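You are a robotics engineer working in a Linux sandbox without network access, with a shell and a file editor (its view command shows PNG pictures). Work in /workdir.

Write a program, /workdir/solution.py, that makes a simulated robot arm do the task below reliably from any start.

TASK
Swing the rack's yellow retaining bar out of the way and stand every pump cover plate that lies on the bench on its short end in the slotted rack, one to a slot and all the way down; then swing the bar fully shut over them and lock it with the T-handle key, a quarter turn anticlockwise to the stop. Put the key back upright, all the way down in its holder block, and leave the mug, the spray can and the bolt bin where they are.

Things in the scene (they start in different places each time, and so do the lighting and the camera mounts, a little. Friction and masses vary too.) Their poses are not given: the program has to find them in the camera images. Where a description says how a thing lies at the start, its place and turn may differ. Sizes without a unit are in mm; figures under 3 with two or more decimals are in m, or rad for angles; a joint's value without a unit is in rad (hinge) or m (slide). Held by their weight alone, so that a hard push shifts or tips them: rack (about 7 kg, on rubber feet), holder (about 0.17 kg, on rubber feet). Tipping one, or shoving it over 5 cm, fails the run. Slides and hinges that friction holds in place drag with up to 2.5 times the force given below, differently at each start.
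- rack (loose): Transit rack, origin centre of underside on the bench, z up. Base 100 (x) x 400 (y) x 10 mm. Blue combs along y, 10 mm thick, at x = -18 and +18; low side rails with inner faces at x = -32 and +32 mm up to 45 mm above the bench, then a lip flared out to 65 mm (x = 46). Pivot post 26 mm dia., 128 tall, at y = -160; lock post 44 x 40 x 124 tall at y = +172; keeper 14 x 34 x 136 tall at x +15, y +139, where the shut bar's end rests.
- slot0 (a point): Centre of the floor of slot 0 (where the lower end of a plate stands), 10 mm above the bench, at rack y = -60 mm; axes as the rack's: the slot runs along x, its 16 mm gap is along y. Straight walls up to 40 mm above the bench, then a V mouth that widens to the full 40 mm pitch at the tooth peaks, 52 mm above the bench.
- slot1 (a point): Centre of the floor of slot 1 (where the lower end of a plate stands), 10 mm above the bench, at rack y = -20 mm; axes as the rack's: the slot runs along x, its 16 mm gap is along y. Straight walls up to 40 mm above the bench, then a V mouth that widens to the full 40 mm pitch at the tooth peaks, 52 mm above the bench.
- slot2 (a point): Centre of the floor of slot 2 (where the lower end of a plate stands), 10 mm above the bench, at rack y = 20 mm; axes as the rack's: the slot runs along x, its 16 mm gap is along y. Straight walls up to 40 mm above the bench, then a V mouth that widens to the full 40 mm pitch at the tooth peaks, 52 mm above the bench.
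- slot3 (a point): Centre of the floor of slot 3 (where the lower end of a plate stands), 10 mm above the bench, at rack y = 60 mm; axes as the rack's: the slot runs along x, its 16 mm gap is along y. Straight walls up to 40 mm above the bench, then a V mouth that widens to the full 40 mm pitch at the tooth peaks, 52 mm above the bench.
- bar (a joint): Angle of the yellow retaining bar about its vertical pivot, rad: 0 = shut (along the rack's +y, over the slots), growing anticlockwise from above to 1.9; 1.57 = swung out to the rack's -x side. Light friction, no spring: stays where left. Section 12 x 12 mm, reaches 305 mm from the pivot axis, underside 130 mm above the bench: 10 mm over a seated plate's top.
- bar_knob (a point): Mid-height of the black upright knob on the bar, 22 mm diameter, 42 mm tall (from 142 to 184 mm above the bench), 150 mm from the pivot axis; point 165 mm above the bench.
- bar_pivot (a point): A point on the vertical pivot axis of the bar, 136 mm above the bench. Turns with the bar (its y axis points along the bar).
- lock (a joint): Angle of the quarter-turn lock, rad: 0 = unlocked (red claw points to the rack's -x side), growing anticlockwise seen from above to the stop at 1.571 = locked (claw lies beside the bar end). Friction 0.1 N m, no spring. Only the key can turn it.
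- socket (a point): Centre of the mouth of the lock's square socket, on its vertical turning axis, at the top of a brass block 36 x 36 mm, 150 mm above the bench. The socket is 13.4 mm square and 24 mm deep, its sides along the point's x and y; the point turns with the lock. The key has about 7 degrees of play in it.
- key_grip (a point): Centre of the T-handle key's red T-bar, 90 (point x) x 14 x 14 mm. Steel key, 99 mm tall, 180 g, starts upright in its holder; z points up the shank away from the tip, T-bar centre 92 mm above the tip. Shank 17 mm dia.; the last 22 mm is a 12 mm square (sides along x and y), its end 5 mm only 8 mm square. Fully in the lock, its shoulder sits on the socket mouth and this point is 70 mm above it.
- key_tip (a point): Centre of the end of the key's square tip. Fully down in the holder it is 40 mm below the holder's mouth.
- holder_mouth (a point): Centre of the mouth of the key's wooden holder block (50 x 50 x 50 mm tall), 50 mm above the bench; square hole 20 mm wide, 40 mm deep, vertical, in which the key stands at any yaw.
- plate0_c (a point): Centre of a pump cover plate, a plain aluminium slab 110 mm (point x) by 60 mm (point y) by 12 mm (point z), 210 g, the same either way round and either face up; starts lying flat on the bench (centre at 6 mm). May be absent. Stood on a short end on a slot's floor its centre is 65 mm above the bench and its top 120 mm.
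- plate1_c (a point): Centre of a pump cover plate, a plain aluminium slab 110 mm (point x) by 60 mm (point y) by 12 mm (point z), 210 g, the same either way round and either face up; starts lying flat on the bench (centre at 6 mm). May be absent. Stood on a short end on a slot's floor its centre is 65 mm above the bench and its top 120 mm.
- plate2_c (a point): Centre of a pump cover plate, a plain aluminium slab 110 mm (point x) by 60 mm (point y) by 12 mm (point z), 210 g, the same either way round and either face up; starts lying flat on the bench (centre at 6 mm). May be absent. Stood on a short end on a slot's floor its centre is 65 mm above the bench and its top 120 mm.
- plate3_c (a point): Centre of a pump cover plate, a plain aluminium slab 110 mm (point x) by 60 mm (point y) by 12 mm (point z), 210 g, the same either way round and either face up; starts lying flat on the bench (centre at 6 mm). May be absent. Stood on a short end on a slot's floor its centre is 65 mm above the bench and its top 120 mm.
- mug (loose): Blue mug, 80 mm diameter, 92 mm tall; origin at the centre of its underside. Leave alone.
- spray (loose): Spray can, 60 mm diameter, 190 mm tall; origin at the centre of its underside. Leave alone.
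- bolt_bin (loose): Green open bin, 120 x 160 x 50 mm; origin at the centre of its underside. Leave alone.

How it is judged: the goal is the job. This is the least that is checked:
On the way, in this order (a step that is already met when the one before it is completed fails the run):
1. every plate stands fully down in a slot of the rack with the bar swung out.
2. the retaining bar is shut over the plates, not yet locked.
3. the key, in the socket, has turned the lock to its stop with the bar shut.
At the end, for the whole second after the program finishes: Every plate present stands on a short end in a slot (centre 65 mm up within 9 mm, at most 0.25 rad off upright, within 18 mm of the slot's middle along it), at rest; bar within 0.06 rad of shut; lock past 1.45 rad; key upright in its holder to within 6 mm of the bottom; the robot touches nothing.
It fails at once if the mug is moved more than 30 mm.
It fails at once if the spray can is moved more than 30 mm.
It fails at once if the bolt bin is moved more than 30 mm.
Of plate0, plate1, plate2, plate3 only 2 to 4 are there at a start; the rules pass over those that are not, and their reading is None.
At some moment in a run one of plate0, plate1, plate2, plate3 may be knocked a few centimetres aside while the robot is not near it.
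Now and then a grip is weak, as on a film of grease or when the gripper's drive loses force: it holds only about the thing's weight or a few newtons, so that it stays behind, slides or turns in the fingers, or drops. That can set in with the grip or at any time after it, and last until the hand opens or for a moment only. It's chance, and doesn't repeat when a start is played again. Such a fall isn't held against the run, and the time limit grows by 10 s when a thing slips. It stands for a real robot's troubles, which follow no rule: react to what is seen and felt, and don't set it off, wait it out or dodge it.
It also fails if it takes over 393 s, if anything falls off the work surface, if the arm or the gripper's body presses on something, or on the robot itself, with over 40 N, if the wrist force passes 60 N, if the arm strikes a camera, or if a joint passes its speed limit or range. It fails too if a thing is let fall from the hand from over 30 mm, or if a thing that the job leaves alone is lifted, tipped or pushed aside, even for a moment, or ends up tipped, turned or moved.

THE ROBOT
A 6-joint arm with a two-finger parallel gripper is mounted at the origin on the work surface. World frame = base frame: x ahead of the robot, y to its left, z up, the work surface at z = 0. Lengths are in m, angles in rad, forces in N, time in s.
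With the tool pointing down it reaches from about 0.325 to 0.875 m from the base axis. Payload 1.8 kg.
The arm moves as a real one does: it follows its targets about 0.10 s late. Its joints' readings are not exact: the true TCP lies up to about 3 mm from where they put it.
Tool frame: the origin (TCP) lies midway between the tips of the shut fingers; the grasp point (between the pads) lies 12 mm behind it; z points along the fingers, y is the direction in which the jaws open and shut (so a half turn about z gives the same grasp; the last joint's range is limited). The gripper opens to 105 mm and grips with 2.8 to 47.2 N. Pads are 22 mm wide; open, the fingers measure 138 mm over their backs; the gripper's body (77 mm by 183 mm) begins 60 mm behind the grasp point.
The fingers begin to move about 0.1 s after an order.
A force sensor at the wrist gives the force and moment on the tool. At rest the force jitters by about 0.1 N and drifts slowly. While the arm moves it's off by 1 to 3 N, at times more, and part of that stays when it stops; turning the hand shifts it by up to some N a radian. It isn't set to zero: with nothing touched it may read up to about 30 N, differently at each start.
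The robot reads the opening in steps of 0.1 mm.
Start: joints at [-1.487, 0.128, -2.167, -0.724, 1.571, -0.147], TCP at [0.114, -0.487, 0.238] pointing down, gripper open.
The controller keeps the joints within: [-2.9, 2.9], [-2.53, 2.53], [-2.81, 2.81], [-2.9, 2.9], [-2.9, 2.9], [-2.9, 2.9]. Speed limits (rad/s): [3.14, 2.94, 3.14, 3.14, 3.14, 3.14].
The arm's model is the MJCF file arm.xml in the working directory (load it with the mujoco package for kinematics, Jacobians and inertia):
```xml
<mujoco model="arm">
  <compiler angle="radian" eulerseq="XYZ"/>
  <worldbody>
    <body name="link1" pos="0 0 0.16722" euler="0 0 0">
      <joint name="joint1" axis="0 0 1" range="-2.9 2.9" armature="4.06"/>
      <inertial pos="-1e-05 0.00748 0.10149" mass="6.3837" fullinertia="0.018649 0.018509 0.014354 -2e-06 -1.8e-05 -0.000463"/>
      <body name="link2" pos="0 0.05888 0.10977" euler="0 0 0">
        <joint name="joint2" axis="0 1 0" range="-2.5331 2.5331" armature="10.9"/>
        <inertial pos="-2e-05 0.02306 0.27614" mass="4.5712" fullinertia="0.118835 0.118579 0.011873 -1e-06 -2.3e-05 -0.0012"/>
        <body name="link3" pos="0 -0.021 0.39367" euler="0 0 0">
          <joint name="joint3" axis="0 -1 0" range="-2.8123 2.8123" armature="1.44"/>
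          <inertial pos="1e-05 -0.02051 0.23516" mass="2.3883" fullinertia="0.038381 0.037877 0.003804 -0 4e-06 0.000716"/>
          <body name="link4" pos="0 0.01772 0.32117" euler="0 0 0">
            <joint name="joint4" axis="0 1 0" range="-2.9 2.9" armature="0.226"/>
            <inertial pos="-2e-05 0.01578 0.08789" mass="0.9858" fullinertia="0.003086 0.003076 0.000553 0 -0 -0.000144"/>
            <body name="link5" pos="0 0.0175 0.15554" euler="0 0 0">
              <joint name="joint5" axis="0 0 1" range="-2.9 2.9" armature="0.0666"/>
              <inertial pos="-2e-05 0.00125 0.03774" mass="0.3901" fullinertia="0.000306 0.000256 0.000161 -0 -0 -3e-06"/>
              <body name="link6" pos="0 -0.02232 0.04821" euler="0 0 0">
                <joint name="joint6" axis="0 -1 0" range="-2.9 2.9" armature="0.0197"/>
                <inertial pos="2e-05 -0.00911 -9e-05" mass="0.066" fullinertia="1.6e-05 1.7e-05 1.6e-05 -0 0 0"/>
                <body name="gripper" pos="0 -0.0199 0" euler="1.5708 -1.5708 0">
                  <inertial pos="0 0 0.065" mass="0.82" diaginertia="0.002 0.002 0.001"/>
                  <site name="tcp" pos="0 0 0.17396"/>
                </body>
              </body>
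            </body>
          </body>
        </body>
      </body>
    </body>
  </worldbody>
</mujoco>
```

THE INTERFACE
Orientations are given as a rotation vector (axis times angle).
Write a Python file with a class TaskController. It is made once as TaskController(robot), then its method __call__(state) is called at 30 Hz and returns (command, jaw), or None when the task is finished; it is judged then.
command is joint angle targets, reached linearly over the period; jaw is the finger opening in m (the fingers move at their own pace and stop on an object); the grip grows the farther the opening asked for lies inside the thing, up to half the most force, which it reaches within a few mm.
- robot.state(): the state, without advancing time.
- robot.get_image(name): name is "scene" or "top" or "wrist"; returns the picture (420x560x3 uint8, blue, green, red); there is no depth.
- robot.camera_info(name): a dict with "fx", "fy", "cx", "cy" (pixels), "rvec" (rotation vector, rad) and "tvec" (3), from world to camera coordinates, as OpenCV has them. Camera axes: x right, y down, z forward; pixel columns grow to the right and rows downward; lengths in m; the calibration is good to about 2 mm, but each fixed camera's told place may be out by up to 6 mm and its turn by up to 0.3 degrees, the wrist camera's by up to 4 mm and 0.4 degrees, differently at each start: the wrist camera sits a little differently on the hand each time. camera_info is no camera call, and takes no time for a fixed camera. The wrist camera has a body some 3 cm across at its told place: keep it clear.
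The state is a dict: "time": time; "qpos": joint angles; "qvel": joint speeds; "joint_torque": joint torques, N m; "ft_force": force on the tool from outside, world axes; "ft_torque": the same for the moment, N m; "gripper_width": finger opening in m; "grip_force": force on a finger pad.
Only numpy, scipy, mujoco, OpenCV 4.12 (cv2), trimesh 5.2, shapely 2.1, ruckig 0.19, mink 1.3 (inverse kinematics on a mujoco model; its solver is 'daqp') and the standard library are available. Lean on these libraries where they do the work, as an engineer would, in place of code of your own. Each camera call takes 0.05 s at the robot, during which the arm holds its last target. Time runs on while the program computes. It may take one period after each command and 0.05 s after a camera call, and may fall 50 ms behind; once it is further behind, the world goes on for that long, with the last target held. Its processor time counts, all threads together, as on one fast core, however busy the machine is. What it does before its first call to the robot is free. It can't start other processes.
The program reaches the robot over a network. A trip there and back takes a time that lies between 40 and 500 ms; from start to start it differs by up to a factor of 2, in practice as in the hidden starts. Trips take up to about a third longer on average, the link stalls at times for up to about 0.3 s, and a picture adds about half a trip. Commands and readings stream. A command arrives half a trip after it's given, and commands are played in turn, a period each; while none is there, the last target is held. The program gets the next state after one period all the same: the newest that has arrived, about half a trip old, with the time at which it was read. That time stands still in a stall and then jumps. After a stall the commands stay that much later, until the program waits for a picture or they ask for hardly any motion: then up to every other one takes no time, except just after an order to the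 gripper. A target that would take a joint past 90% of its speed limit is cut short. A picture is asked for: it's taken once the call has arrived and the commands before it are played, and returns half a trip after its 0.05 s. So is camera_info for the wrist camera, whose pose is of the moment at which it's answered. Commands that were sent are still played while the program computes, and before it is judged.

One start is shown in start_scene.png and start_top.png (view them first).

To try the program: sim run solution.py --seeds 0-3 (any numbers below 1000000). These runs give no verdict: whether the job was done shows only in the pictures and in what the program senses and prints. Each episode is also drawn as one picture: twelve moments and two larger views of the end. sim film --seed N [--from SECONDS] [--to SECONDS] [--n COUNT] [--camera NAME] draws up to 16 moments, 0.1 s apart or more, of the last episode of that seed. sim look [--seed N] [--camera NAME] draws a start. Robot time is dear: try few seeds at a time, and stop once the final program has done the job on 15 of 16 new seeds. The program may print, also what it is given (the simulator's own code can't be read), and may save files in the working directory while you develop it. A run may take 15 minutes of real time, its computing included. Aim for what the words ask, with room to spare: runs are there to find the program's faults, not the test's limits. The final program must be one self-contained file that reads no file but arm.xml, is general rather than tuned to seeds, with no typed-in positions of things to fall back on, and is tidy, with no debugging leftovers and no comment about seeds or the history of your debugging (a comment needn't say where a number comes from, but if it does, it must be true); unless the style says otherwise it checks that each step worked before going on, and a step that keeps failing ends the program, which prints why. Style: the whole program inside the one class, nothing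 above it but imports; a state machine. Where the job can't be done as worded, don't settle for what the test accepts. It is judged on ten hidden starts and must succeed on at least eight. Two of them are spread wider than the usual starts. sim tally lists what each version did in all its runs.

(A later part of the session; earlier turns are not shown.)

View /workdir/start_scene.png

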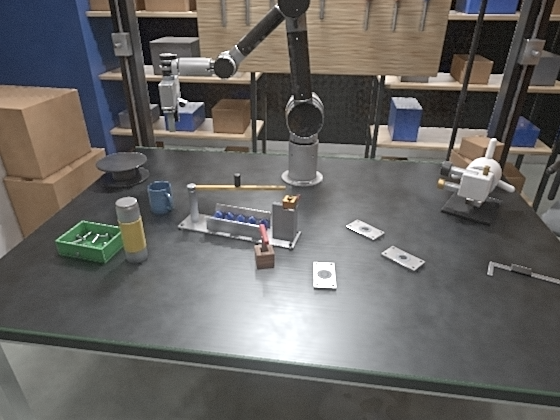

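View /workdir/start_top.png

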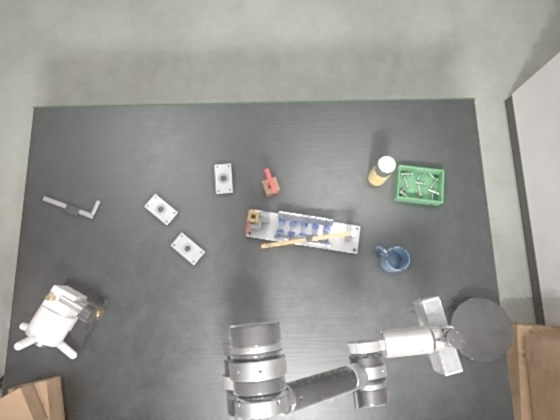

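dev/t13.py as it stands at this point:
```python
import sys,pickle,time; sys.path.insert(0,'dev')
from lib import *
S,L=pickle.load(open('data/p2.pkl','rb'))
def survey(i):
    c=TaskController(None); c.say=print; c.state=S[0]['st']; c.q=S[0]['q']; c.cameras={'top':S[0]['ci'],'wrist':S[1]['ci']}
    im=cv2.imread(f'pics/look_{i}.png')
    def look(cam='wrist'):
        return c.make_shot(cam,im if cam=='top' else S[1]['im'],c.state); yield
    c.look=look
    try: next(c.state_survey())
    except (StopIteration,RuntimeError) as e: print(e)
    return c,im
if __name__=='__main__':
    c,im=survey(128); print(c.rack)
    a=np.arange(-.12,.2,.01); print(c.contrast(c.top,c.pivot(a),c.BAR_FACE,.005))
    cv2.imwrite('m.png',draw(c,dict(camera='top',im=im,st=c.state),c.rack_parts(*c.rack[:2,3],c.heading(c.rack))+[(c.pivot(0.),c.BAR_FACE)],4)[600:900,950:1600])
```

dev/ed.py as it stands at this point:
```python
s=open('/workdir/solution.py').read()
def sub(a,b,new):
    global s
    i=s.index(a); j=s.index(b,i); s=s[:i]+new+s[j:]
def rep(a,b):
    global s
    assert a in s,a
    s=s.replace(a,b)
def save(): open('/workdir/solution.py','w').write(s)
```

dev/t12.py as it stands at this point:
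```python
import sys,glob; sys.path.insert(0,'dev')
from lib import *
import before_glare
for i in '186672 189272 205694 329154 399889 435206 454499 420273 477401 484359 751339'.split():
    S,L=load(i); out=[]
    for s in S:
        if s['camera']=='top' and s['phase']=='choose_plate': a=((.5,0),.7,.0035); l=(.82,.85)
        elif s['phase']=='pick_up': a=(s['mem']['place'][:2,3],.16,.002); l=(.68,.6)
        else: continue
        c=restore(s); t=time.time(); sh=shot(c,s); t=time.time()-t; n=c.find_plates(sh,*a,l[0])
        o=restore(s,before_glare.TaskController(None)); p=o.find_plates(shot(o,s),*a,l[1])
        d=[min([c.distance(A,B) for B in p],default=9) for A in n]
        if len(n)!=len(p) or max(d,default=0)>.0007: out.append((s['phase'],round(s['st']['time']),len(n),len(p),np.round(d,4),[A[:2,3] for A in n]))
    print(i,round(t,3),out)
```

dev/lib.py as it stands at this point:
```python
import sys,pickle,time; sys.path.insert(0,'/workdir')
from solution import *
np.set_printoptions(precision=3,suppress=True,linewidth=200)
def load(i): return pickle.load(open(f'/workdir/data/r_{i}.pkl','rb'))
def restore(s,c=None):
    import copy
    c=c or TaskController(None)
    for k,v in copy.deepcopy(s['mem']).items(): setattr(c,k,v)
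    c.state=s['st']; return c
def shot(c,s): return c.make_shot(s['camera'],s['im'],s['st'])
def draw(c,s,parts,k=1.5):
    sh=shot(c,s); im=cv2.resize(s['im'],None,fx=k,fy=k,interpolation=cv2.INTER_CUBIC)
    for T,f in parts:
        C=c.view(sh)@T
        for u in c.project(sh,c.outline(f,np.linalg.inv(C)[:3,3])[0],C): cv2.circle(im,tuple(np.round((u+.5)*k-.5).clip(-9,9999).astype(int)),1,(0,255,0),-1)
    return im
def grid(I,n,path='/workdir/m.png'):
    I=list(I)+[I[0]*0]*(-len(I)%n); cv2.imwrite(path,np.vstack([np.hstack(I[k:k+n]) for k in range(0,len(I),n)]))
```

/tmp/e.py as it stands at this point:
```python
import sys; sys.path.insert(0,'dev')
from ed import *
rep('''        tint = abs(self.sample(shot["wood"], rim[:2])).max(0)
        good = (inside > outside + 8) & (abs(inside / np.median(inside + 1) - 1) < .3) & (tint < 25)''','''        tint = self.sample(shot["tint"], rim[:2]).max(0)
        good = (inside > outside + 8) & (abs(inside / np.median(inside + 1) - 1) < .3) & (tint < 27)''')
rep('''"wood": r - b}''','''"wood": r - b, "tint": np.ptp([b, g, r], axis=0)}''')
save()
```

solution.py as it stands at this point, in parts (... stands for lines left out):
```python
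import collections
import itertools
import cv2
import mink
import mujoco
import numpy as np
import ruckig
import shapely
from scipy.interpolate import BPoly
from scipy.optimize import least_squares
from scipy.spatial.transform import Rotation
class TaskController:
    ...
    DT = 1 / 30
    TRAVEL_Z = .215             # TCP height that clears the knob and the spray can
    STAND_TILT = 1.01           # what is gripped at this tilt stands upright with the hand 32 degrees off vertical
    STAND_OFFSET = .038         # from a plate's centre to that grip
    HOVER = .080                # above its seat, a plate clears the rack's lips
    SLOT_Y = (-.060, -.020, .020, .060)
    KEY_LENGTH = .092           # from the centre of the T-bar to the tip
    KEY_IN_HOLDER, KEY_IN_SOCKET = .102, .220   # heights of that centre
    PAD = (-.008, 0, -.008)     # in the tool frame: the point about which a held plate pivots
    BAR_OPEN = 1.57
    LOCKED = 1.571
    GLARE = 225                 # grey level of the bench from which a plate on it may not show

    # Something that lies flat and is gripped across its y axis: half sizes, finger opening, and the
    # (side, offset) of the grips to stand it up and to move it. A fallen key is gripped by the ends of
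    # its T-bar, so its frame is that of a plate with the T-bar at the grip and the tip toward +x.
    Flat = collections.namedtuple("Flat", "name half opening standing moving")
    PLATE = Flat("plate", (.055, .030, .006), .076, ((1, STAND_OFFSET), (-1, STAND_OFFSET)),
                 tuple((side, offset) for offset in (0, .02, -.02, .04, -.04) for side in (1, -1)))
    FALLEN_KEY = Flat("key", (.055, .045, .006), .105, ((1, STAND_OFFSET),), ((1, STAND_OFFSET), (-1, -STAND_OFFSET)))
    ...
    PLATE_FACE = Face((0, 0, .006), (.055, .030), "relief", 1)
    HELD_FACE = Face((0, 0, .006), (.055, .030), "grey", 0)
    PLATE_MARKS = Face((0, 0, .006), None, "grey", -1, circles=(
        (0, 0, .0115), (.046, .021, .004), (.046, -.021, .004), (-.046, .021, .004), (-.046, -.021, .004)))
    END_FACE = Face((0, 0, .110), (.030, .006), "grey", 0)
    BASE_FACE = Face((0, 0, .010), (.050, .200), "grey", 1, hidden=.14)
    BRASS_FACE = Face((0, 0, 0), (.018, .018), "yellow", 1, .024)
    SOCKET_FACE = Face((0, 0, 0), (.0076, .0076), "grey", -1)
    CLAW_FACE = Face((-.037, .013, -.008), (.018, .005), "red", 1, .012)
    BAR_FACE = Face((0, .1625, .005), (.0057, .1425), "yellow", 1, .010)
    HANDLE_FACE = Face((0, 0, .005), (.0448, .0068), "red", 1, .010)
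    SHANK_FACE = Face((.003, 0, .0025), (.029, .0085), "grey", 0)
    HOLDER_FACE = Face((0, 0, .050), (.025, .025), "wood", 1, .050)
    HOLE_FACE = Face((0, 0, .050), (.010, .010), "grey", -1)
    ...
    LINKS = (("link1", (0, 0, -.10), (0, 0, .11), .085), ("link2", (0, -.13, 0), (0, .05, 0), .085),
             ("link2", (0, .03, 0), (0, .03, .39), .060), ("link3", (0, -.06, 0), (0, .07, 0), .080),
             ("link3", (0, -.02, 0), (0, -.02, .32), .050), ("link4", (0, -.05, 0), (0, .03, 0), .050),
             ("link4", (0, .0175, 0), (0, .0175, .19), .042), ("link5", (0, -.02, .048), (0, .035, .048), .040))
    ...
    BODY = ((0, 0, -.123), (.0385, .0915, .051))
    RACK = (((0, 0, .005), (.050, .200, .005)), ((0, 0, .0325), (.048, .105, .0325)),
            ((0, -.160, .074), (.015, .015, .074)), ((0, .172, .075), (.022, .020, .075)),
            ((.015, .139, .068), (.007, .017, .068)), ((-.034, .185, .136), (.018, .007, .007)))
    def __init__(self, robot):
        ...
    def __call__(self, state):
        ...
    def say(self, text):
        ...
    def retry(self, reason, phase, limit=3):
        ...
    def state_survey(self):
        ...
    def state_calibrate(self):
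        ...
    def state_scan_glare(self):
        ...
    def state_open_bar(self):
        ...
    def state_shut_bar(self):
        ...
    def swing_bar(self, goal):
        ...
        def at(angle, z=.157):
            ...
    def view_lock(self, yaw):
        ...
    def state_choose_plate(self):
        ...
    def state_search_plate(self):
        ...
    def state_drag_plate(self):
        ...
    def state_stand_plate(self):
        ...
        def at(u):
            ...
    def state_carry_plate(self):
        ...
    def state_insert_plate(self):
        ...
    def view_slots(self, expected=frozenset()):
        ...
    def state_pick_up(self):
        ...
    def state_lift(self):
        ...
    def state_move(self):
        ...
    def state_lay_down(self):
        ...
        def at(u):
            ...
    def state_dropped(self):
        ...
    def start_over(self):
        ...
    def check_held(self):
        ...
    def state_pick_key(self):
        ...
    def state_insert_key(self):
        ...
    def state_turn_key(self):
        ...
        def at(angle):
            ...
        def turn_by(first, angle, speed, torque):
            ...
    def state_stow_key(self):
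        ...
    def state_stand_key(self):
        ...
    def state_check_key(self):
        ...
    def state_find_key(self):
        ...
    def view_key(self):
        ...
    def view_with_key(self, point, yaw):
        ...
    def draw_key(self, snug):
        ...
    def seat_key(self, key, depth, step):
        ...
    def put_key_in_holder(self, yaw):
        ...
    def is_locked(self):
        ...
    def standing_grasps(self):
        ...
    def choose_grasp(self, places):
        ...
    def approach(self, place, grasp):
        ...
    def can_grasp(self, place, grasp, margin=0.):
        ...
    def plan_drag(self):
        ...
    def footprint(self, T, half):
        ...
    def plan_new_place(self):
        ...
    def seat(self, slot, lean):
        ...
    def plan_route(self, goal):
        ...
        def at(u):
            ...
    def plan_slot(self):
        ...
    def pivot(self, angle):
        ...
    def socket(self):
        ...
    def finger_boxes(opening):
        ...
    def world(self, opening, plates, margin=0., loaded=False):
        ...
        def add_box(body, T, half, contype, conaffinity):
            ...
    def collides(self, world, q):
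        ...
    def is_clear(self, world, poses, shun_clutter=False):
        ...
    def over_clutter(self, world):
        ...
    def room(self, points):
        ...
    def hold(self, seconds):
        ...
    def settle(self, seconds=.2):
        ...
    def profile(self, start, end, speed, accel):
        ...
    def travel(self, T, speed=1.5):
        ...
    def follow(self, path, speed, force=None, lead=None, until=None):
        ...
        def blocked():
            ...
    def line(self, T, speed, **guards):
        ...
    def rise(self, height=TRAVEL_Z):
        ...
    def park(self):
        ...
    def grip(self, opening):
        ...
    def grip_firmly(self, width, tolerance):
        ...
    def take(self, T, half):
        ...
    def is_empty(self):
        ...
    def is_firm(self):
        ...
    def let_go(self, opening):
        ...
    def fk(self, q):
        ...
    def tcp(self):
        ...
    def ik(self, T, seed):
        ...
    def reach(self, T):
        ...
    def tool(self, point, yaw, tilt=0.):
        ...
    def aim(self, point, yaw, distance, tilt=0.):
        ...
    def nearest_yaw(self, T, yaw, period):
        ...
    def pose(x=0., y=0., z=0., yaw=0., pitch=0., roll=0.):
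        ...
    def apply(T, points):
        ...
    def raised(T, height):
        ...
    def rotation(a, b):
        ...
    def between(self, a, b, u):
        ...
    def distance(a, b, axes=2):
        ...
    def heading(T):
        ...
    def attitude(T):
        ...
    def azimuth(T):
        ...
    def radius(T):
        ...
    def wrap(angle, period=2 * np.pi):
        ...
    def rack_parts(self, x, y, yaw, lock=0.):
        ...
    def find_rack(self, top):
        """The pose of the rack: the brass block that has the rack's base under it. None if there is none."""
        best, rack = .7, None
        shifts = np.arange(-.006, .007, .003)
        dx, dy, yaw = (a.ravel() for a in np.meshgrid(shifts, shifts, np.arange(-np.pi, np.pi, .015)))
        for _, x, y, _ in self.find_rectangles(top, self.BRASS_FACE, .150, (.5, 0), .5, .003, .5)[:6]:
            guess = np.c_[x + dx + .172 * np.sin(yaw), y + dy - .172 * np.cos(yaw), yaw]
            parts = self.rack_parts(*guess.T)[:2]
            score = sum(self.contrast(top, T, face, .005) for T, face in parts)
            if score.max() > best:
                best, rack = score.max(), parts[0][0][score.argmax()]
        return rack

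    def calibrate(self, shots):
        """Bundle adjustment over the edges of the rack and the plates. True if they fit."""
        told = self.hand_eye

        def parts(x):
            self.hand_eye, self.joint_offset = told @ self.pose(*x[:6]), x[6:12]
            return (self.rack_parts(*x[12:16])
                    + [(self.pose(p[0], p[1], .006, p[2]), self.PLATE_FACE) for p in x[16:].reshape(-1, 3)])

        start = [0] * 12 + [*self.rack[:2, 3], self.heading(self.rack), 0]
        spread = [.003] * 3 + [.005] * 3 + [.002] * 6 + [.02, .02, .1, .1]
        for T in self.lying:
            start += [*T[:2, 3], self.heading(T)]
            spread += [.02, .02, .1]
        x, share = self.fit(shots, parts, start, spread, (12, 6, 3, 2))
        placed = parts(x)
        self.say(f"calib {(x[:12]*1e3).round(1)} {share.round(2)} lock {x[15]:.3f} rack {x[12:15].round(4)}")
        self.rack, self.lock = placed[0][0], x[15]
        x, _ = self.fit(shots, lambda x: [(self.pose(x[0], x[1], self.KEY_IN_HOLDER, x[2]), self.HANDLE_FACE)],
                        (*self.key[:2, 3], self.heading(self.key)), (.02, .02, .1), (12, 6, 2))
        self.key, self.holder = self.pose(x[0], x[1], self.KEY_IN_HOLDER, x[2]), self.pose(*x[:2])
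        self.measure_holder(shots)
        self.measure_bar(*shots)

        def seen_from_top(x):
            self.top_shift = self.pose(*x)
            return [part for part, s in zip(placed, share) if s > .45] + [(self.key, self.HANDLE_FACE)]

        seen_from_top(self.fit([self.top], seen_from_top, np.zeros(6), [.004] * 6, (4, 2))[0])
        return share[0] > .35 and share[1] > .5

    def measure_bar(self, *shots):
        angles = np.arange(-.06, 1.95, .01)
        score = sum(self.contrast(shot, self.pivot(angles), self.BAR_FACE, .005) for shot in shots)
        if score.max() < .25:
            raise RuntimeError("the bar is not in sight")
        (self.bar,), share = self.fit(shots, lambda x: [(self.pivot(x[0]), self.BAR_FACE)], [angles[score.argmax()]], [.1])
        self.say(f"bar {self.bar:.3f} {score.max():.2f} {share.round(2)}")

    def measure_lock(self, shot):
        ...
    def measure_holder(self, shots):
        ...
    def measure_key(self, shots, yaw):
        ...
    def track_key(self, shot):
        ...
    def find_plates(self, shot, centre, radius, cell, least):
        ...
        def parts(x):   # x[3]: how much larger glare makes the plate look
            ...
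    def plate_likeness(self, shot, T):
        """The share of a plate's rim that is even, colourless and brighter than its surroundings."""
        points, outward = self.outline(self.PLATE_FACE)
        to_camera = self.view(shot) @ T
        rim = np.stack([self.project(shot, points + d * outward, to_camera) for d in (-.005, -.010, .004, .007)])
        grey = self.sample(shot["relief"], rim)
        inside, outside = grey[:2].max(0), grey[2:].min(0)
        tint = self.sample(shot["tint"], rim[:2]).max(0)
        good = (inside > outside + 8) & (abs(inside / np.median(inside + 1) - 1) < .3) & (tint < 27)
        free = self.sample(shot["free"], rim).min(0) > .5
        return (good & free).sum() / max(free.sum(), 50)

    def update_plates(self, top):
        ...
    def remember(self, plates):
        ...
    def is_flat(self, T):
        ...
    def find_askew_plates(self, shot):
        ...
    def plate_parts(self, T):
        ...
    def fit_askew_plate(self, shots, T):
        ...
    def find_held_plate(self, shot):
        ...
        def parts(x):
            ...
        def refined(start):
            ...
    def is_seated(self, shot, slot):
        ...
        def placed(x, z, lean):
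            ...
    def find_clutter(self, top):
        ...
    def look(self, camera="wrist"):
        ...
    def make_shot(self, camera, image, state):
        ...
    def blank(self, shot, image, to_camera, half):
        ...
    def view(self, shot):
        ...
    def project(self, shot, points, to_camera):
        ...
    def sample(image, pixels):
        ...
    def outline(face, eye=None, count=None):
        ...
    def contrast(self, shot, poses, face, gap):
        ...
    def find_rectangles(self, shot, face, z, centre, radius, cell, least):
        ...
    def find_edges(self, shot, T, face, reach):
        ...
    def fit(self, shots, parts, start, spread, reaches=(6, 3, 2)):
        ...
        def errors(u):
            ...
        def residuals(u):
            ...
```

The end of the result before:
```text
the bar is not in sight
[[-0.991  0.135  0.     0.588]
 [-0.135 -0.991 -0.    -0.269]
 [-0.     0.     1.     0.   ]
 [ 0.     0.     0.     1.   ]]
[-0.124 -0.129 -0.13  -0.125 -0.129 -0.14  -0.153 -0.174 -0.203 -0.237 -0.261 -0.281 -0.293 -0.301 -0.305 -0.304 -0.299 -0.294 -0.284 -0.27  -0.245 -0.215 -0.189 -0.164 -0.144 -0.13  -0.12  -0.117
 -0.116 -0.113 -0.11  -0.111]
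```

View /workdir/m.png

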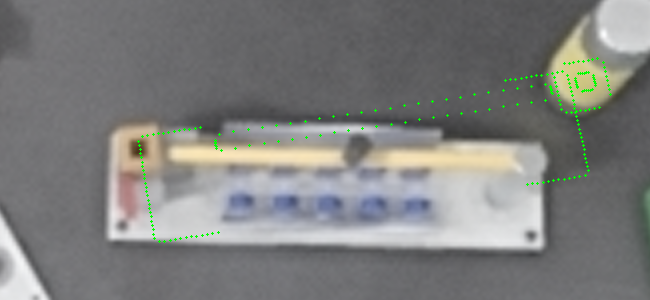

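```bash
cd /workdir && cat > dev/t14.py <<'EOF'
import sys; sys.path.insert(0,'dev')
from t13 import *
for i in range(int(sys.argv[1]),int(sys.argv[2])):
    if i in (13,14): continue
    c=TaskController(None); c.say=lambda t:0; c.state=S[0]['st']; c.cameras={'top':S[0]['ci']}
    top=c.make_shot('top',cv2.imread(f'pics/look_{i}.png'),c.state); self=c
    shifts = np.arange(-.006, .007, .003)
    dx, dy, yaw = (a.ravel() for a in np.meshgrid(shifts, shifts, np.arange(-np.pi, np.pi, .015)))
    R=[]
    for n,(sc, x, y, _) in enumerate(self.find_rectangles(top, self.BRASS_FACE, .150, (.5, 0), .5, .003, .3)[:8]):
        guess = np.c_[x + dx + .172 * np.sin(yaw), y + dy - .172 * np.cos(yaw), yaw]
        parts = self.rack_parts(*guess.T)
        s=np.array([self.contrast(top, T, face, .005) for T, face in parts]); k=s[:2].sum(0).argmax(); c.rack=parts[0][0][k]
        bar=c.contrast(top,c.pivot(np.arange(-.06,1.95,.01)),c.BAR_FACE,.005).max()
        R.append((np.r_[n,sc,s[:,k],bar],c.rack))
    R.sort(key=lambda r:-r[0][2:].sum()); c.rack=R[0][1]
    o=[]
    for f in c.find_rectangles(top,c.PLATE_FACE,.012,(.5,0),.7,.0035,.55):
        T=c.pose(f[1],f[2],.006,f[3]); p,out=c.outline(c.PLATE_FACE)
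        t=[np.median(c.sample(top['tint'],c.project(top,p+d*out,c.view(top)@T))) for d in (-.015,.007)]
        if c.plate_likeness(top,T)>.6 and not np.all(abs(c.apply(np.linalg.inv(c.rack),T[:3,3])[:2])<(.07,.22)): o.append(('P' if f[2]>-.1 and f[1]>.25 else 'F')+'%d/%d'%tuple(t))
    print(i,R[0][0].round(2),R[1][0].round(2) if len(R)>1 else '',' '.join(o))
EOF
for a in 1 34 67 100; do timeout 1500 python3 dev/t14.py $a $((a+33>131?131:a+33)) > /tmp/t14_$a 2>&1 & done; wait; cat /tmp/t14_{1,34,67,100}
```

```text
1 [2.   0.63 0.9  0.58 0.99 0.58] [0.   0.66 0.16 0.59 0.03 0.  ] P4/1 P4/1 P5/1 P0/1 F5/5
2 [2.   0.63 0.86 0.55 0.98 0.67] [0.   0.72 0.18 0.64 0.05 0.03] P3/4 P3/4 P4/5
3 [0.   0.67 0.99 0.6  0.99 0.55] [3.   0.39 0.32 0.27 0.24 0.02] P1/4 P0/9 P2/6 P0/9
4 [0.   0.65 0.98 0.59 1.   0.58] [ 1.    0.46  0.24  0.46 -0.17  0.01] P0/4 P0/3 P0/3 P0/3 P0/3 F8/8 P7/6
5 [1.   0.71 0.97 0.62 0.97 0.6 ] [ 4.    0.41  0.4   0.35 -0.1   0.19] P0/1 P4/1 P4/1 P12/12
6 [0.   0.7  1.   0.65 1.   0.69] [5.   0.46 0.22 0.48 0.07 0.17] P3/3 P4/3 F1/6
7 [1.   0.63 0.98 0.6  1.   0.63] [ 0.    0.7   0.14  0.6  -0.04 -0.05] P1/3 P1/3 P1/3 P1/3 F8/8
8 [0.   0.82 0.99 0.71 1.   0.62] [4.   0.46 0.21 0.48 0.1  0.09] P0/5 P0/5 P2/4 P7/7
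9 [0.   0.64 0.97 0.56 0.88 0.61] [ 1.    0.52  0.26  0.52 -0.27  0.14] P3/2 P3/2 P4/2 P11/8
10 [0.   0.69 0.95 0.62 1.   0.6 ] [1.   0.63 0.24 0.57 0.1  0.01] P6/2 P7/2
11 [ 0.    0.67  0.93  0.42 -0.07  0.51] [5.   0.45 0.3  0.33 0.29 0.01] P2/2 P2/2 P2/2 P2/2 F7/7 P4/3
12 [0.   0.81 0.97 0.68 0.93 0.65] [ 1.    0.78  0.23  0.66 -0.05  0.01] P1/2 P4/1 P4/2 P4/2 P4/4
15 [0.   0.73 0.97 0.64 0.98 0.61] [ 5.    0.35  0.51  0.26 -0.04  0.03] P0/2 P0/2
16 [0.   0.7  0.92 0.57 0.87 0.55] [5.   0.3  0.49 0.32 0.47 0.04] P0/6 P0/7
17 [0.   0.78 0.97 0.67 1.   0.43] [2.   0.53 0.24 0.52 0.18 0.01] P3/3 P0/3 P5/3 P1/3
18 [0.   0.68 0.67 0.55 0.59 0.47] [5.   0.37 0.16 0.42 0.05 0.08] P5/1 P0/1 F14/15
19 [0.   0.82 0.99 0.7  1.   0.64] [4.   0.44 0.22 0.46 0.31 0.28] P2/3 P1/2 P2/2 P2/2 P5/3
20 [0.   0.68 0.99 0.63 1.   0.59] [3.   0.48 0.24 0.48 0.48 0.02] P5/5 P6/6 P0/6 P0/7
21 [1.   0.7  0.84 0.67 0.98 0.5 ] [0.   0.72 0.14 0.64 0.09 0.01] P3/4 P2/4 P2/4
22 [0.   0.74 0.93 0.67 1.   0.61] [4.   0.37 0.14 0.45 0.25 0.22] P2/2 P2/2 P2/2
23 [1.   0.65 0.96 0.52 0.45 0.57] [ 2.    0.58  0.29  0.37 -0.26  0.16] P3/1 P3/0
24 [0.   0.74 0.83 0.6  0.95 0.54] [ 4.    0.37  0.27  0.56 -0.04  0.12] P0/5 P3/3 F7/7
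25 [0.   0.75 0.98 0.67 1.   0.46] [5.   0.39 0.4  0.3  0.19 0.16] P0/6 P0/6 P0/7 P2/3
26 [0.   0.75 0.59 0.63 0.99 0.46] [1.   0.5  0.28 0.5  0.13 0.11] P2/5 P2/5 P0/5 P2/5 P6/6
27 [2.   0.62 0.98 0.61 1.   0.6 ] [3.   0.56 0.19 0.53 0.26 0.08] P0/4 P0/6 P0/5
28 [0.   0.76 0.93 0.68 1.   0.56] [4.   0.31 0.36 0.36 0.52 0.01] P1/4 P1/4 P1/5 P1/5
29 [2.   0.65 0.93 0.58 0.8  0.4 ] [0.   0.79 0.14 0.71 0.07 0.01] P0/4 P0/4
30 [0.   0.84 0.97 0.64 0.99 0.61] [2.   0.55 0.6  0.46 0.02 0.3 ] P4/4 P3/3 P3/4 P3/3 P5/5
31 [0.   0.71 0.79 0.62 0.98 0.58] [6.   0.33 0.22 0.39 0.33 0.02] P1/2 P1/2 P1/2 P0/2 F5/5
32 [0.   0.78 0.52 0.7  1.   0.58] [2.   0.58 0.36 0.58 0.03 0.01] P0/2 P0/2
33 [0.   0.76 1.   0.67 1.   0.58] [ 1.    0.51  0.62  0.09 -0.16  0.28] P2/2 P1/1 F20/20 F13/17 P2/1 F9/11
34 [0.   0.77 0.85 0.67 0.95 0.63] [1.   0.72 0.28 0.67 0.02 0.01] P4/5 P3/4 P3/4 P3/4
35 [0.   0.76 0.79 0.63 1.   0.53] [1.   0.66 0.06 0.68 0.04 0.02] P0/3 P0/4
36 [2.   0.64 0.88 0.57 0.99 0.55] [ 1.    0.65  0.19  0.58 -0.    0.01] P4/3 P4/3 P4/3 P6/4
37 [0.   0.63 0.91 0.55 0.94 0.56] [ 1.    0.52  0.2   0.55 -0.59  0.08] P1/2 P1/2
38 [1.   0.67 0.94 0.63 0.95 0.58] [0.   0.72 0.12 0.67 0.06 0.01] P5/5 P5/5
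39 [0.   0.76 0.93 0.58 0.96 0.48] [5.   0.32 0.26 0.36 0.42 0.14] P6/6 P6/6 P4/3
40 [3.   0.55 0.93 0.54 0.99 0.61] [4.   0.42 0.26 0.36 0.25 0.02] P1/3 P0/3 F8/8
41 [0.   0.69 0.97 0.62 1.   0.56] [ 2.    0.56  0.49  0.37 -0.16  0.08] P1/3 P1/3
42 [0.   0.76 0.6  0.68 1.   0.51] [2.   0.46 0.11 0.49 0.04 0.02] P0/1 P5/2 P6/1 F23/22
43 [2.   0.63 0.77 0.58 1.   0.59] [0.   0.68 0.06 0.69 0.06 0.02] P3/1 P0/2 F5/5
44 [1.   0.66 0.97 0.59 1.   0.52] [2.   0.62 0.38 0.52 0.15 0.13] P0/1 P0/1 P7/7
45 [0.   0.67 0.94 0.55 0.97 0.54] [4.   0.36 0.29 0.33 0.   0.02] P4/1 P2/2 P4/2 P4/2
46 [3.   0.59 0.97 0.58 1.   0.52] [1.   0.67 0.2  0.61 0.02 0.02] P1/2 P1/2 P1/3 F7/4
47 [0.   0.62 0.95 0.58 1.   0.64] [3.   0.6  0.23 0.61 0.05 0.02] P0/4 P2/3 P0/3 P0/3
48 [0.   0.69 0.97 0.63 1.   0.6 ] [1.   0.49 0.16 0.47 0.08 0.13] P3/2 P3/2 P6/6
49 [1.   0.66 0.97 0.63 1.   0.51] [4.   0.38 0.11 0.47 0.48 0.01] P4/1 P4/2 P4/1 P4/2 F5/4
50 [0.   0.74 0.6  0.67 0.99 0.48] [ 4.    0.43  0.21  0.44 -0.08  0.01] P0/4 P0/3 P0/3 P1/3 F9/6
51 [1.   0.69 0.96 0.61 0.99 0.6 ] [3.   0.66 0.25 0.62 0.03 0.01] P4/2 P4/2
52 [2.   0.67 0.93 0.58 1.   0.57] [ 3.    0.48  0.31  0.48 -0.03  0.05] P6/1 P6/1 P6/1 P6/1 P13/11
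53 [0.   0.76 0.89 0.69 1.   0.54] [ 2.    0.5   0.42  0.31 -0.09  0.12] P2/1 P2/1 P0/1 F18/19 F20/20
54 [0.   0.66 0.94 0.61 1.   0.49] [1.   0.61 0.19 0.6  0.05 0.24] P4/0 P4/0 P10/11
55 [0.   0.83 0.98 0.72 1.   0.64] [3.   0.53 0.12 0.56 0.1  0.03] P3/6 P4/6 P3/5 P4/5
56 [0.   0.77 0.97 0.68 1.   0.59] [4.   0.41 0.18 0.4  0.26 0.01] P0/3 P0/2 P0/3 P3/3
57 [0.   0.64 0.98 0.59 1.   0.62] [ 1.    0.62  0.18  0.56 -0.02  0.15] P3/4 P3/4 P0/5 P0/6
58 [1.   0.63 0.78 0.58 0.97 0.57] [0.   0.76 0.36 0.67 0.06 0.05] P0/2 P0/3 P3/2 F6/6
59 [0.   0.87 0.95 0.72 1.   0.55] [5.   0.4  0.42 0.4  0.39 0.11] P0/7 P0/7 P1/1
60 [1.   0.7  1.   0.64 1.   0.66] [2.   0.64 0.28 0.58 0.34 0.06] P3/3 P3/2 P2/2 P3/3 F6/4
61 [0.   0.76 0.96 0.68 1.   0.52] [ 3.    0.45  0.33  0.45 -0.11  0.08] P1/1 P0/1 P1/1 P1/1 F19/23 F23/22 F7/7
62 [2.   0.65 0.94 0.54 0.82 0.57] [ 3.    0.47  0.28  0.48 -0.1   0.03] P3/2 P4/2 P4/2
63 [0.   0.73 0.95 0.6  0.93 0.66] [1.   0.52 0.19 0.53 0.16 0.01] P0/0 P0/0 P2/0
64 [1.   0.66 0.95 0.6  0.82 0.58] [0.   0.73 0.17 0.63 0.04 0.05] P2/4 P2/4 P3/2
65 [1.   0.57 0.95 0.57 1.   0.53] [2.   0.54 0.21 0.51 0.14 0.17] P0/4 P0/4 P0/5 P2/4
66 [1.   0.75 0.92 0.63 1.   0.6 ] [3.   0.45 0.25 0.46 0.36 0.01] P1/2 P1/1 P6/7
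67 [1.   0.63 0.87 0.59 1.   0.49] [2.   0.57 0.25 0.58 0.05 0.02] P0/2 P0/2
68 [0.   0.71 0.96 0.64 1.   0.62] [5.   0.42 0.43 0.38 0.46 0.18] P3/1 P3/1 P3/1 P3/2 F2/3
69 [1.   0.58 0.88 0.53 0.99 0.48] [ 0.    0.64  0.14  0.58 -0.01  0.01] P1/2 P0/2 P1/2
70 [2.   0.69 0.98 0.6  0.99 0.59] [4.   0.47 0.26 0.47 0.1  0.3 ] P2/1 P2/1 F7/6
71 [1.   0.7  0.97 0.64 1.   0.62] [2.   0.57 0.45 0.52 0.   0.02] P4/3 P4/2 P4/3 F6/4
72 [0.   0.73 0.98 0.64 1.   0.58] [2.   0.49 0.27 0.49 0.26 0.07] P0/3 P2/2 F11/12
73 [0.   0.71 0.67 0.66 1.   0.55] [5.   0.34 0.36 0.22 0.4  0.03] P0/7 P0/6
74 [0.   0.87 0.96 0.7  1.   0.66] [5.   0.37 0.5  0.33 0.54 0.34] P0/5 P0/5 P0/5 F2/3
75 [0.   0.72 0.93 0.61 1.   0.6 ] [4.   0.4  0.4  0.35 0.3  0.1 ] P5/3 P5/2 P4/2 P5/3 F4/4
76 [1.   0.56 0.82 0.55 0.99 0.54] [7.   0.31 0.56 0.21 0.07 0.07] P4/2 P0/3 P0/3
77 [0.   0.8  0.85 0.65 1.   0.58] [4.   0.37 0.34 0.34 0.45 0.01] P1/3 P1/4 P7/8
78 [0.   0.73 0.95 0.64 1.   0.54] [2.   0.4  0.44 0.38 0.44 0.3 ] P0/6 P1/4 P1/5 F5/6
79 [0.   0.75 0.8  0.69 1.   0.63] [1.   0.64 0.25 0.57 0.03 0.17] P2/3 P2/2 P2/3 P1/3 P3/2
80 [0.   0.72 0.94 0.65 1.   0.66] [ 2.    0.56  0.09  0.61 -0.05  0.  ] P2/3 P2/3 P2/3 F6/6 P2/4
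81 [0.   0.73 0.93 0.55 0.62 0.53] [1.   0.72 0.08 0.69 0.02 0.03] P3/3 P1/4 P0/4 F3/3
82 [1.   0.72 0.92 0.59 0.46 0.64] [0.   0.74 0.21 0.67 0.07 0.04] P6/2 P7/3 P6/2 P6/2
83 [0.   0.76 0.99 0.68 1.   0.62] [1.   0.65 0.19 0.6  0.05 0.02] P0/2 P0/3 P0/3 P0/3 F6/7
84 [0.   0.72 0.88 0.55 0.67 0.58] [1.   0.67 0.15 0.62 0.12 0.03] P1/1 P1/2
85 [0.   0.6  0.8  0.57 1.   0.46] [1.   0.44 0.09 0.49 0.01 0.02] P2/2 P2/2 P2/2 F0/4
86 [1.   0.66 0.94 0.62 1.   0.55] [0.   0.66 0.17 0.62 0.   0.16] P1/2 P1/3 P0/4
87 [3.   0.66 0.99 0.61 1.   0.51] [0.   0.75 0.09 0.71 0.04 0.25] P0/2 P0/2 P0/2
88 [0.   0.84 0.98 0.67 1.   0.58] [4.   0.37 0.37 0.44 0.42 0.28] P0/1 P1/1 P7/6
89 [0.   0.64 0.77 0.6  1.   0.61] [1.   0.54 0.2  0.54 0.06 0.02] P0/5 P0/4 F5/6
90 [0.   0.82 0.82 0.59 0.58 0.52] [3.   0.51 0.2  0.49 0.29 0.01] P6/1 P6/1
91 [0.   0.77 0.76 0.67 1.   0.6 ] [3.   0.47 0.14 0.53 0.22 0.04] P0/4 P1/3 F6/8 P8/8
92 [2.   0.61 0.83 0.56 0.99 0.64] [5.   0.37 0.12 0.45 0.3  0.04] P4/1 P0/1 P3/1
93 [1.   0.62 0.82 0.59 1.   0.51] [0.   0.64 0.18 0.59 0.06 0.01] P4/1 P0/1
94 [0.   0.6  0.96 0.58 1.   0.33] [2.   0.41 0.27 0.39 0.14 0.05] P4/2 P4/1
95 [0.   0.72 0.98 0.64 1.   0.63] [6.   0.38 0.32 0.34 0.17 0.12] P2/2 P2/2
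96 [2.   0.66 0.63 0.61 0.99 0.61] [3.   0.58 0.37 0.41 0.24 0.16] P4/3 P4/4 P4/4 P4/3 F3/2 F2/3
97 [0.   0.64 0.94 0.6  1.   0.52] [4.   0.42 0.31 0.42 0.24 0.17] P0/3 P0/2 P3/2 F7/11
98 [0.   0.79 0.99 0.66 0.99 0.63] [2.   0.66 0.28 0.58 0.12 0.04] P6/5 P5/5 F16/19 F2/3
99 [0.   0.66 0.98 0.65 1.   0.52] [5.   0.44 0.36 0.49 0.85 0.04] P4/5 P0/5 F0/9
100 [0.   0.74 0.91 0.63 0.92 0.57] [ 4.    0.44  0.24  0.41 -0.13  0.18] P6/4 P6/4 P6/4 F13/15
101 [1.   0.62 0.97 0.61 1.   0.62] [0.   0.77 0.13 0.7  0.03 0.13] P0/2 P0/2 P6/7
102 [0.   0.7  0.96 0.49 0.92 0.55] [ 1.    0.62  0.31  0.53 -0.16 -0.14] P3/4 P0/4 P0/5 P0/4
103 [0.   0.82 0.95 0.71 1.   0.64] [5.   0.33 0.28 0.38 0.92 0.16] P2/3 P2/4 P2/3
104 [ 1.    0.65  0.9   0.48 -0.13  0.52] [0.   0.68 0.13 0.63 0.06 0.01] P4/1 P3/1 P4/1 P4/1 F10/9
105 [0.   0.72 0.99 0.65 1.   0.64] [2.   0.49 0.15 0.51 0.36 0.02] P1/3 P1/3 P1/3 F6/7
106 [0.   0.75 0.99 0.68 1.   0.41] [4.   0.37 0.46 0.4  0.57 0.13] P1/2 P0/2 P1/2 F4/5
107 [0.   0.73 0.91 0.66 1.   0.61] [ 2.    0.43  0.22  0.39  0.14 -0.02] P4/3 P3/2 P2/2 P3/2 F17/20
108 [0.   0.68 0.98 0.62 1.   0.6 ] [ 1.    0.63  0.34  0.56  0.02 -0.14] P1/2 P1/2 P1/2 P0/3
109 [1.   0.6  0.95 0.57 1.   0.6 ] [ 0.    0.66  0.09  0.66 -0.01  0.01] P2/2 P0/2 P3/2
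110 [0.   0.72 0.8  0.63 1.   0.58] [ 4.    0.43  0.34  0.33 -0.02  0.11] P1/3 P1/3 P1/3 F3/6
111 [0.   0.66 0.94 0.59 1.   0.59] [ 1.    0.47  0.28  0.46 -0.02  0.08] P3/1 P3/1
112 [0.   0.76 0.93 0.65 1.   0.63] [4.   0.48 0.27 0.4  0.44 0.01] P1/5 P1/4 P1/4 P1/5
113 [0.   0.79 0.98 0.67 1.   0.62] [1.   0.64 0.08 0.65 0.   0.22] P2/5 P0/5 P0/5 P8/8
114 [0.   0.66 0.94 0.59 1.   0.6 ] [1.   0.61 0.12 0.63 0.06 0.01] P0/5 P0/6 P0/6 P0/5 F3/4
115 [0.   0.7  0.83 0.67 1.   0.59] [3.   0.42 0.24 0.41 0.11 0.23] P2/2 P2/2 P7/6 F2/6
116 [1.   0.73 0.92 0.65 1.   0.62] [5.   0.36 0.47 0.29 0.09 0.03] P0/3 P1/3
117 [0.   0.77 0.95 0.64 0.98 0.56] [ 2.    0.53  0.61  0.46 -0.41  0.31] P0/6 P7/5 P5/4
118 [0.   0.7  0.81 0.65 1.   0.61] [1.   0.53 0.29 0.47 0.02 0.01] P2/3 P3/3 P2/3 F12/18 F2/2
119 [1.   0.73 0.98 0.62 0.79 0.63] [0.   0.82 0.05 0.75 0.05 0.02] P2/3 P3/3 P2/3 P3/3 F4/5
120 [0.   0.61 0.99 0.57 0.99 0.41] [2.   0.5  0.12 0.49 0.29 0.08] P0/1 P1/1 P0/1 P0/1 P4/5
121 [0.   0.62 0.98 0.61 1.   0.51] [2.   0.47 0.33 0.35 0.3  0.14] P4/4 P4/4 P4/4 P3/3 F13/16 F13/18
122 [1.   0.6  0.92 0.51 0.84 0.5 ] [0.   0.63 0.06 0.65 0.04 0.02] P4/2 P4/2 P0/2
123 [0.   0.71 0.99 0.65 1.   0.49] [ 1.    0.7   0.45  0.6  -0.02  0.11] P6/3 P6/3 P6/3 F5/8
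124 [0.   0.65 0.92 0.59 0.99 0.53] [2.   0.42 0.19 0.44 0.29 0.03] P2/0 P0/0 P3/0 P2/0 F14/14 F16/15 F7/8
125 [0.   0.71 0.72 0.66 1.   0.53] [2.   0.53 0.29 0.54 0.01 0.05] P0/3 P2/2 F5/6
126 [0.   0.75 0.89 0.66 1.   0.5 ] [2.   0.51 0.34 0.49 0.11 0.06] P1/2 P0/3 P4/5
127 [0.   0.77 0.94 0.69 1.   0.65] [5.   0.39 0.43 0.41 0.12 0.01] P2/2 P2/2 P2/2 P2/2
128 [3.   0.45 0.96 0.41 0.88 0.5 ] [ 0.    0.66  0.21  0.59  0.02 -0.  ] P2/2 P2/2
129 [0.   0.84 0.98 0.69 0.97 0.59] [2.   0.65 0.24 0.55 0.27 0.17] P2/3 P2/2 P2/2
130 [0.   0.68 0.75 0.6  0.84 0.55] [6.   0.35 0.18 0.41 0.43 0.09] P3/3 P2/3 P3/4 P3/3 P11/10
```

```bash
cd /workdir && cat > /tmp/e.py <<'EOF'
import sys; sys.path.insert(0,'dev')
from ed import *
rep('''        return (good & free).sum() / max(free.sum(), 50)''','''        return (good & free).sum() / max(free.sum(), 50) * (np.median(tint * free) < 14)''')
sub('''        """The pose of the rack: the brass''','''    def calibrate(self, shots)''','''        """The pose of the rack: the brass block that has the base and the bar beside it. None if there is none."""
        best, rack = 1.4, None
        shifts = np.arange(-.006, .007, .003)
        dx, dy, yaw = (a.ravel() for a in np.meshgrid(shifts, shifts, np.arange(-np.pi, np.pi, .015)))
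        bars = self.pose(0, -.160, .136, self.BAR_ANGLES)
        for _, x, y, _ in self.find_rectangles(top, self.BRASS_FACE, .150, (.5, 0), .5, .003, .3)[:8]:
            guess = np.c_[x + dx + .172 * np.sin(yaw), y + dy - .172 * np.cos(yaw), yaw]
            parts = self.rack_parts(*guess.T)
            scores = sum(self.contrast(top, T, face, .005) for T, face in parts[:2])
            base, socket = parts[0][0][scores.argmax()], parts[2][0][scores.argmax()]
            score = (scores.max() + self.contrast(top, socket[None], self.SOCKET_FACE, .005)[0]
                     + self.contrast(top, base @ bars, self.BAR_FACE, .005).max())
            if score > best:
                best, rack = score, base
        return rack

''')
rep('''        angles = np.arange(-.06, 1.95, .01)
''','''        angles = self.BAR_ANGLES
''')
rep('''    BAR_OPEN = 1.57
''','''    BAR_ANGLES = np.arange(-.06, 1.95, .01)
    BAR_OPEN = 1.57
''')
save()
EOF
python3 /tmp/e.py; (timeout 1500 python3 dev/t11.py > /tmp/a &  python3 dev/t12.py > /tmp/b; wait); cat /tmp/a /tmp/b
cat > dev/t15.py <<'EOF'
import sys; sys.path.insert(0,'dev')
from lib import *
for i in '186672 189272 205694 329154 420273 477401 484359 751339'.split():
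    S,L=load(i); o=[]
    for s in S:
        if s['phase']!='pick_up': continue
        c=restore(s); sh=shot(c,s)
        for T in c.find_plates(sh,s['mem']['place'][:2,3],.16,.002,.6):
            p,out=c.outline(c.PLATE_FACE); o.append(int(np.median(np.max([c.sample(sh['tint'],c.project(sh,p+d*out,c.view(sh)@T)) for d in (-.005,-.01)],0))))
    print(i,o)
EOF
python3 dev/t15.py
```

```bash
cd /workdir && cat > dev/t16.py <<'EOF'
import sys; sys.path.insert(0,'dev')
from t13 import *
c,im=survey(112); c.say=lambda t:0
c.bar=1.57; c.holder=c.holder@c.pose(yaw=.5); c.q=c.reach(c.tool((.5,-.1,.25),0))
for k in range(4):
    c.choose_grasp(sorted(c.lying,key=lambda T:c.distance(T,c.rack))); print(c.grasp,c.place[:2,3],[T[:2,3] for T in c.lying])
    c.lying=[p for p in c.lying if p is not c.place]
    T=c.approach(c.place,c.grasp)[2]; c.jaw=.052; c.held_half=c.PLATE.half; c.held=np.linalg.inv(T)@c.place; c.q=c.reach(c.raised(T,.024))
    if c.grasp in c.standing_grasps(): continue
    try: p,path=c.plan_new_place(); c.lying.append(p)
    except RuntimeError:
        w=c.world(c.jaw+.008,c.lying,-.002); w2=c.world(c.jaw+.008,c.lying,.004,loaded=True)
        print([(c.is_clear(w,[c.raised(T,u)]),c.is_clear(w2,[c.raised(T,u)])) for u in (.024,.05,.1,.2,.27)]); break
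EOF
python3 dev/t16.py | tail -5
```

```text
9 3 [(False, array([ 0.61, -0.48,  0.87,  0.78,  0.55,  1.13]))]
11 4 [(False, array([0.2 , 0.74, 0.62, 0.74, 0.86, 1.15]))]
33 2 [(False, array([ 0.52, -0.64,  0.74,  0.75,  0.86, -0.74]))]
81 3 [(False, array([0.16, 0.73, 0.64, 0.68, 0.93, 0.35]))]
108 4 [(False, array([ 0.66, -0.43,  0.91,  0.79,  0.55,  0.95]))]
186672 0.008 [('choose_plate', 63, 2, 1, array([0.   , 0.219]), [array([0.478, 0.078]), array([0.522, 0.292])])]
189272 0.012 []
205694 0.01 [('pick_up', 31, 0, 1, array([], dtype=float64), []), ('pick_up', 74, 0, 1, array([], dtype=float64), [])]
329154 0.009 []
399889 0.013 []
435206 0.012 []
454499 0.013 []
420273 0.013 [('choose_plate', 47, 2, 1, array([0.   , 0.156]), [array([0.483, 0.354]), array([0.348, 0.276])]), ('choose_plate', 70, 2, 1, array([0.   , 0.156]), [array([0.483, 0.354]), array([0.348, 0.276])])]
477401 0.01 [('pick_up', 32, 0, 1, array([], dtype=float64), []), ('pick_up', 50, 0, 1, array([], dtype=float64), []), ('pick_up', 68, 0, 1, array([], dtype=float64), []), ('pick_up', 96, 0, 2, array([], dtype=float64), []), ('pick_up', 113, 0, 1, array([], dtype=float64), []), ('pick_up', 135, 0, 1, array([], dtype=float64), []), ('pick_up', 150, 0, 1, array([], dtype=float64), [])]
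484359 0.009 []
751339 0.009 []
186672 [11, 12, 12, 12, 12, 12, 12]
189272 [9, 8, 1, 9, 6]
205694 [0, 0]
329154 [11, 12, 12, 12, 12, 12, 11, 9]
420273 [8, 12, 11, 10, 8, 10, 11]
477401 []
484359 [8, 9, 8]
751339 [9, 10, 9, 9, 9, 10, 0]
```

```text
calibrate
(1, 0, 0) [0.48  0.106] [array([0.587, 0.18 ]), array([0.508, 0.29 ]), array([0.48 , 0.106]), array([0.339, 0.242])]
(-1, 0.038, 1.01) [0.417 0.049] [array([0.587, 0.18 ]), array([0.508, 0.29 ]), array([0.339, 0.242]), array([0.417, 0.049])]
(1, 0, 0) [0.587 0.18 ] [array([0.587, 0.18 ]), array([0.508, 0.29 ]), array([0.339, 0.242])]
[(True, True), (True, True), (True, True), (True, True), (True, True)]
```

```bash
cd /workdir && cat > /tmp/e.py <<'EOF'
import sys; sys.path.insert(0,'dev')
from ed import *
rep('''        return (good & free).sum() / max(free.sum(), 50) * (np.median(tint * free) < 14)''','''        if shot["camera"] == "top" and np.median(tint * free) > 12:     # small bright things on a coloured ground
            return 0.
        return (good & free).sum() / max(free.sum(), 50)''')
rep("(tint < 27)","(tint < 32)")
save()
EOF
python3 /tmp/e.py; python3 dev/t15.py; cat >> dev/t16.py <<'EOF'
self=c; here=c.fk(c.q); print(c.q,c.place); import collections; n=collections.Counter()
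for radius, turn, twist, side in itertools.product((.42, .48, .54, .60), np.arange(-1.2, 1.21, .1),(0, -.4, .4), (-1, 1)):
    azimuth = self.azimuth(self.place) + turn
    place = self.pose(radius * np.cos(azimuth), radius * np.sin(azimuth), .006, azimuth + side * np.pi / 2 + twist)
    if not all(self.distance(place, T) > .13 for T in self.lying): n['near']+=1; continue
    target = self.approach(place, self.grasp)[2]; end = self.raised(target, .024)
    if not self.is_clear(w2, [target, end], shun_clutter=True): n['tgt']+=1; continue
    if not self.can_grasp(place, self.grasp): n['cg']+=1; continue
    if not any(self.can_grasp(place, grasp, .003) for grasp in self.standing_grasps()): n['stand']+=1; print(place[:2,3],end=' '); continue
    n['path']+=1
print(n)
EOF
python3 dev/t16.py | tail -8
```

```text
186672 [11, 12, 12, 12, 12, 12, 12]
189272 [9, 8, 1, 9, 6]
205694 [18, 0, 19, 0]
329154 [11, 12, 12, 12, 12, 12, 11, 9]
420273 [8, 12, 11, 10, 8, 10, 11]
477401 [15, 16, 19, 16, 16, 17, 16, 16]
484359 [8, 9, 8]
751339 [9, 10, 9, 9, 9, 10, 0]
(-1, 0.038, 1.01) [0.417 0.049] [array([0.587, 0.18 ]), array([0.508, 0.29 ]), array([0.339, 0.242]), array([0.417, 0.049])]
(1, 0, 0) [0.587 0.18 ] [array([0.587, 0.18 ]), array([0.508, 0.29 ]), array([0.339, 0.242])]
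[(True, True), (True, True), (True, True), (True, True), (True, True)]
[ 0.179  0.832 -1.944 -1.205  1.571 -2.477] [[-0.884 -0.467  0.     0.587]
 [ 0.467 -0.884  0.     0.18 ]
 [ 0.     0.     1.     0.006]
 [ 0.     0.     0.     1.   ]]
[0.412 0.083] [0.412 0.083] [0.401 0.123] [0.401 0.123] [0.401 0.123] [0.401 0.123] [0.401 0.123] [0.401 0.123] [0.228 0.353] [0.459 0.141] [0.459 0.141] [0.459 0.141] [0.459 0.141] [0.459 0.141] [0.459 0.141] [0.299 0.375] [0.299 0.375] [0.299 0.375] [0.516 0.159] [0.516 0.159] [0.516 0.159] [0.516 0.159] [0.516 0.159] [0.516 0.159] [0.377 0.387] [0.377 0.387] [0.377 0.387] [0.377 0.387] [0.377 0.387] [0.377 0.387] [0.336 0.422] [0.336 0.422] [0.336 0.422] [0.574 0.176] [0.574 0.176] [0.574 0.176] [0.574 0.176] [0.574 0.176] [0.574 0.176] [0.374 0.469] Counter({'tgt': 446, 'near': 114, 'stand': 40})
```

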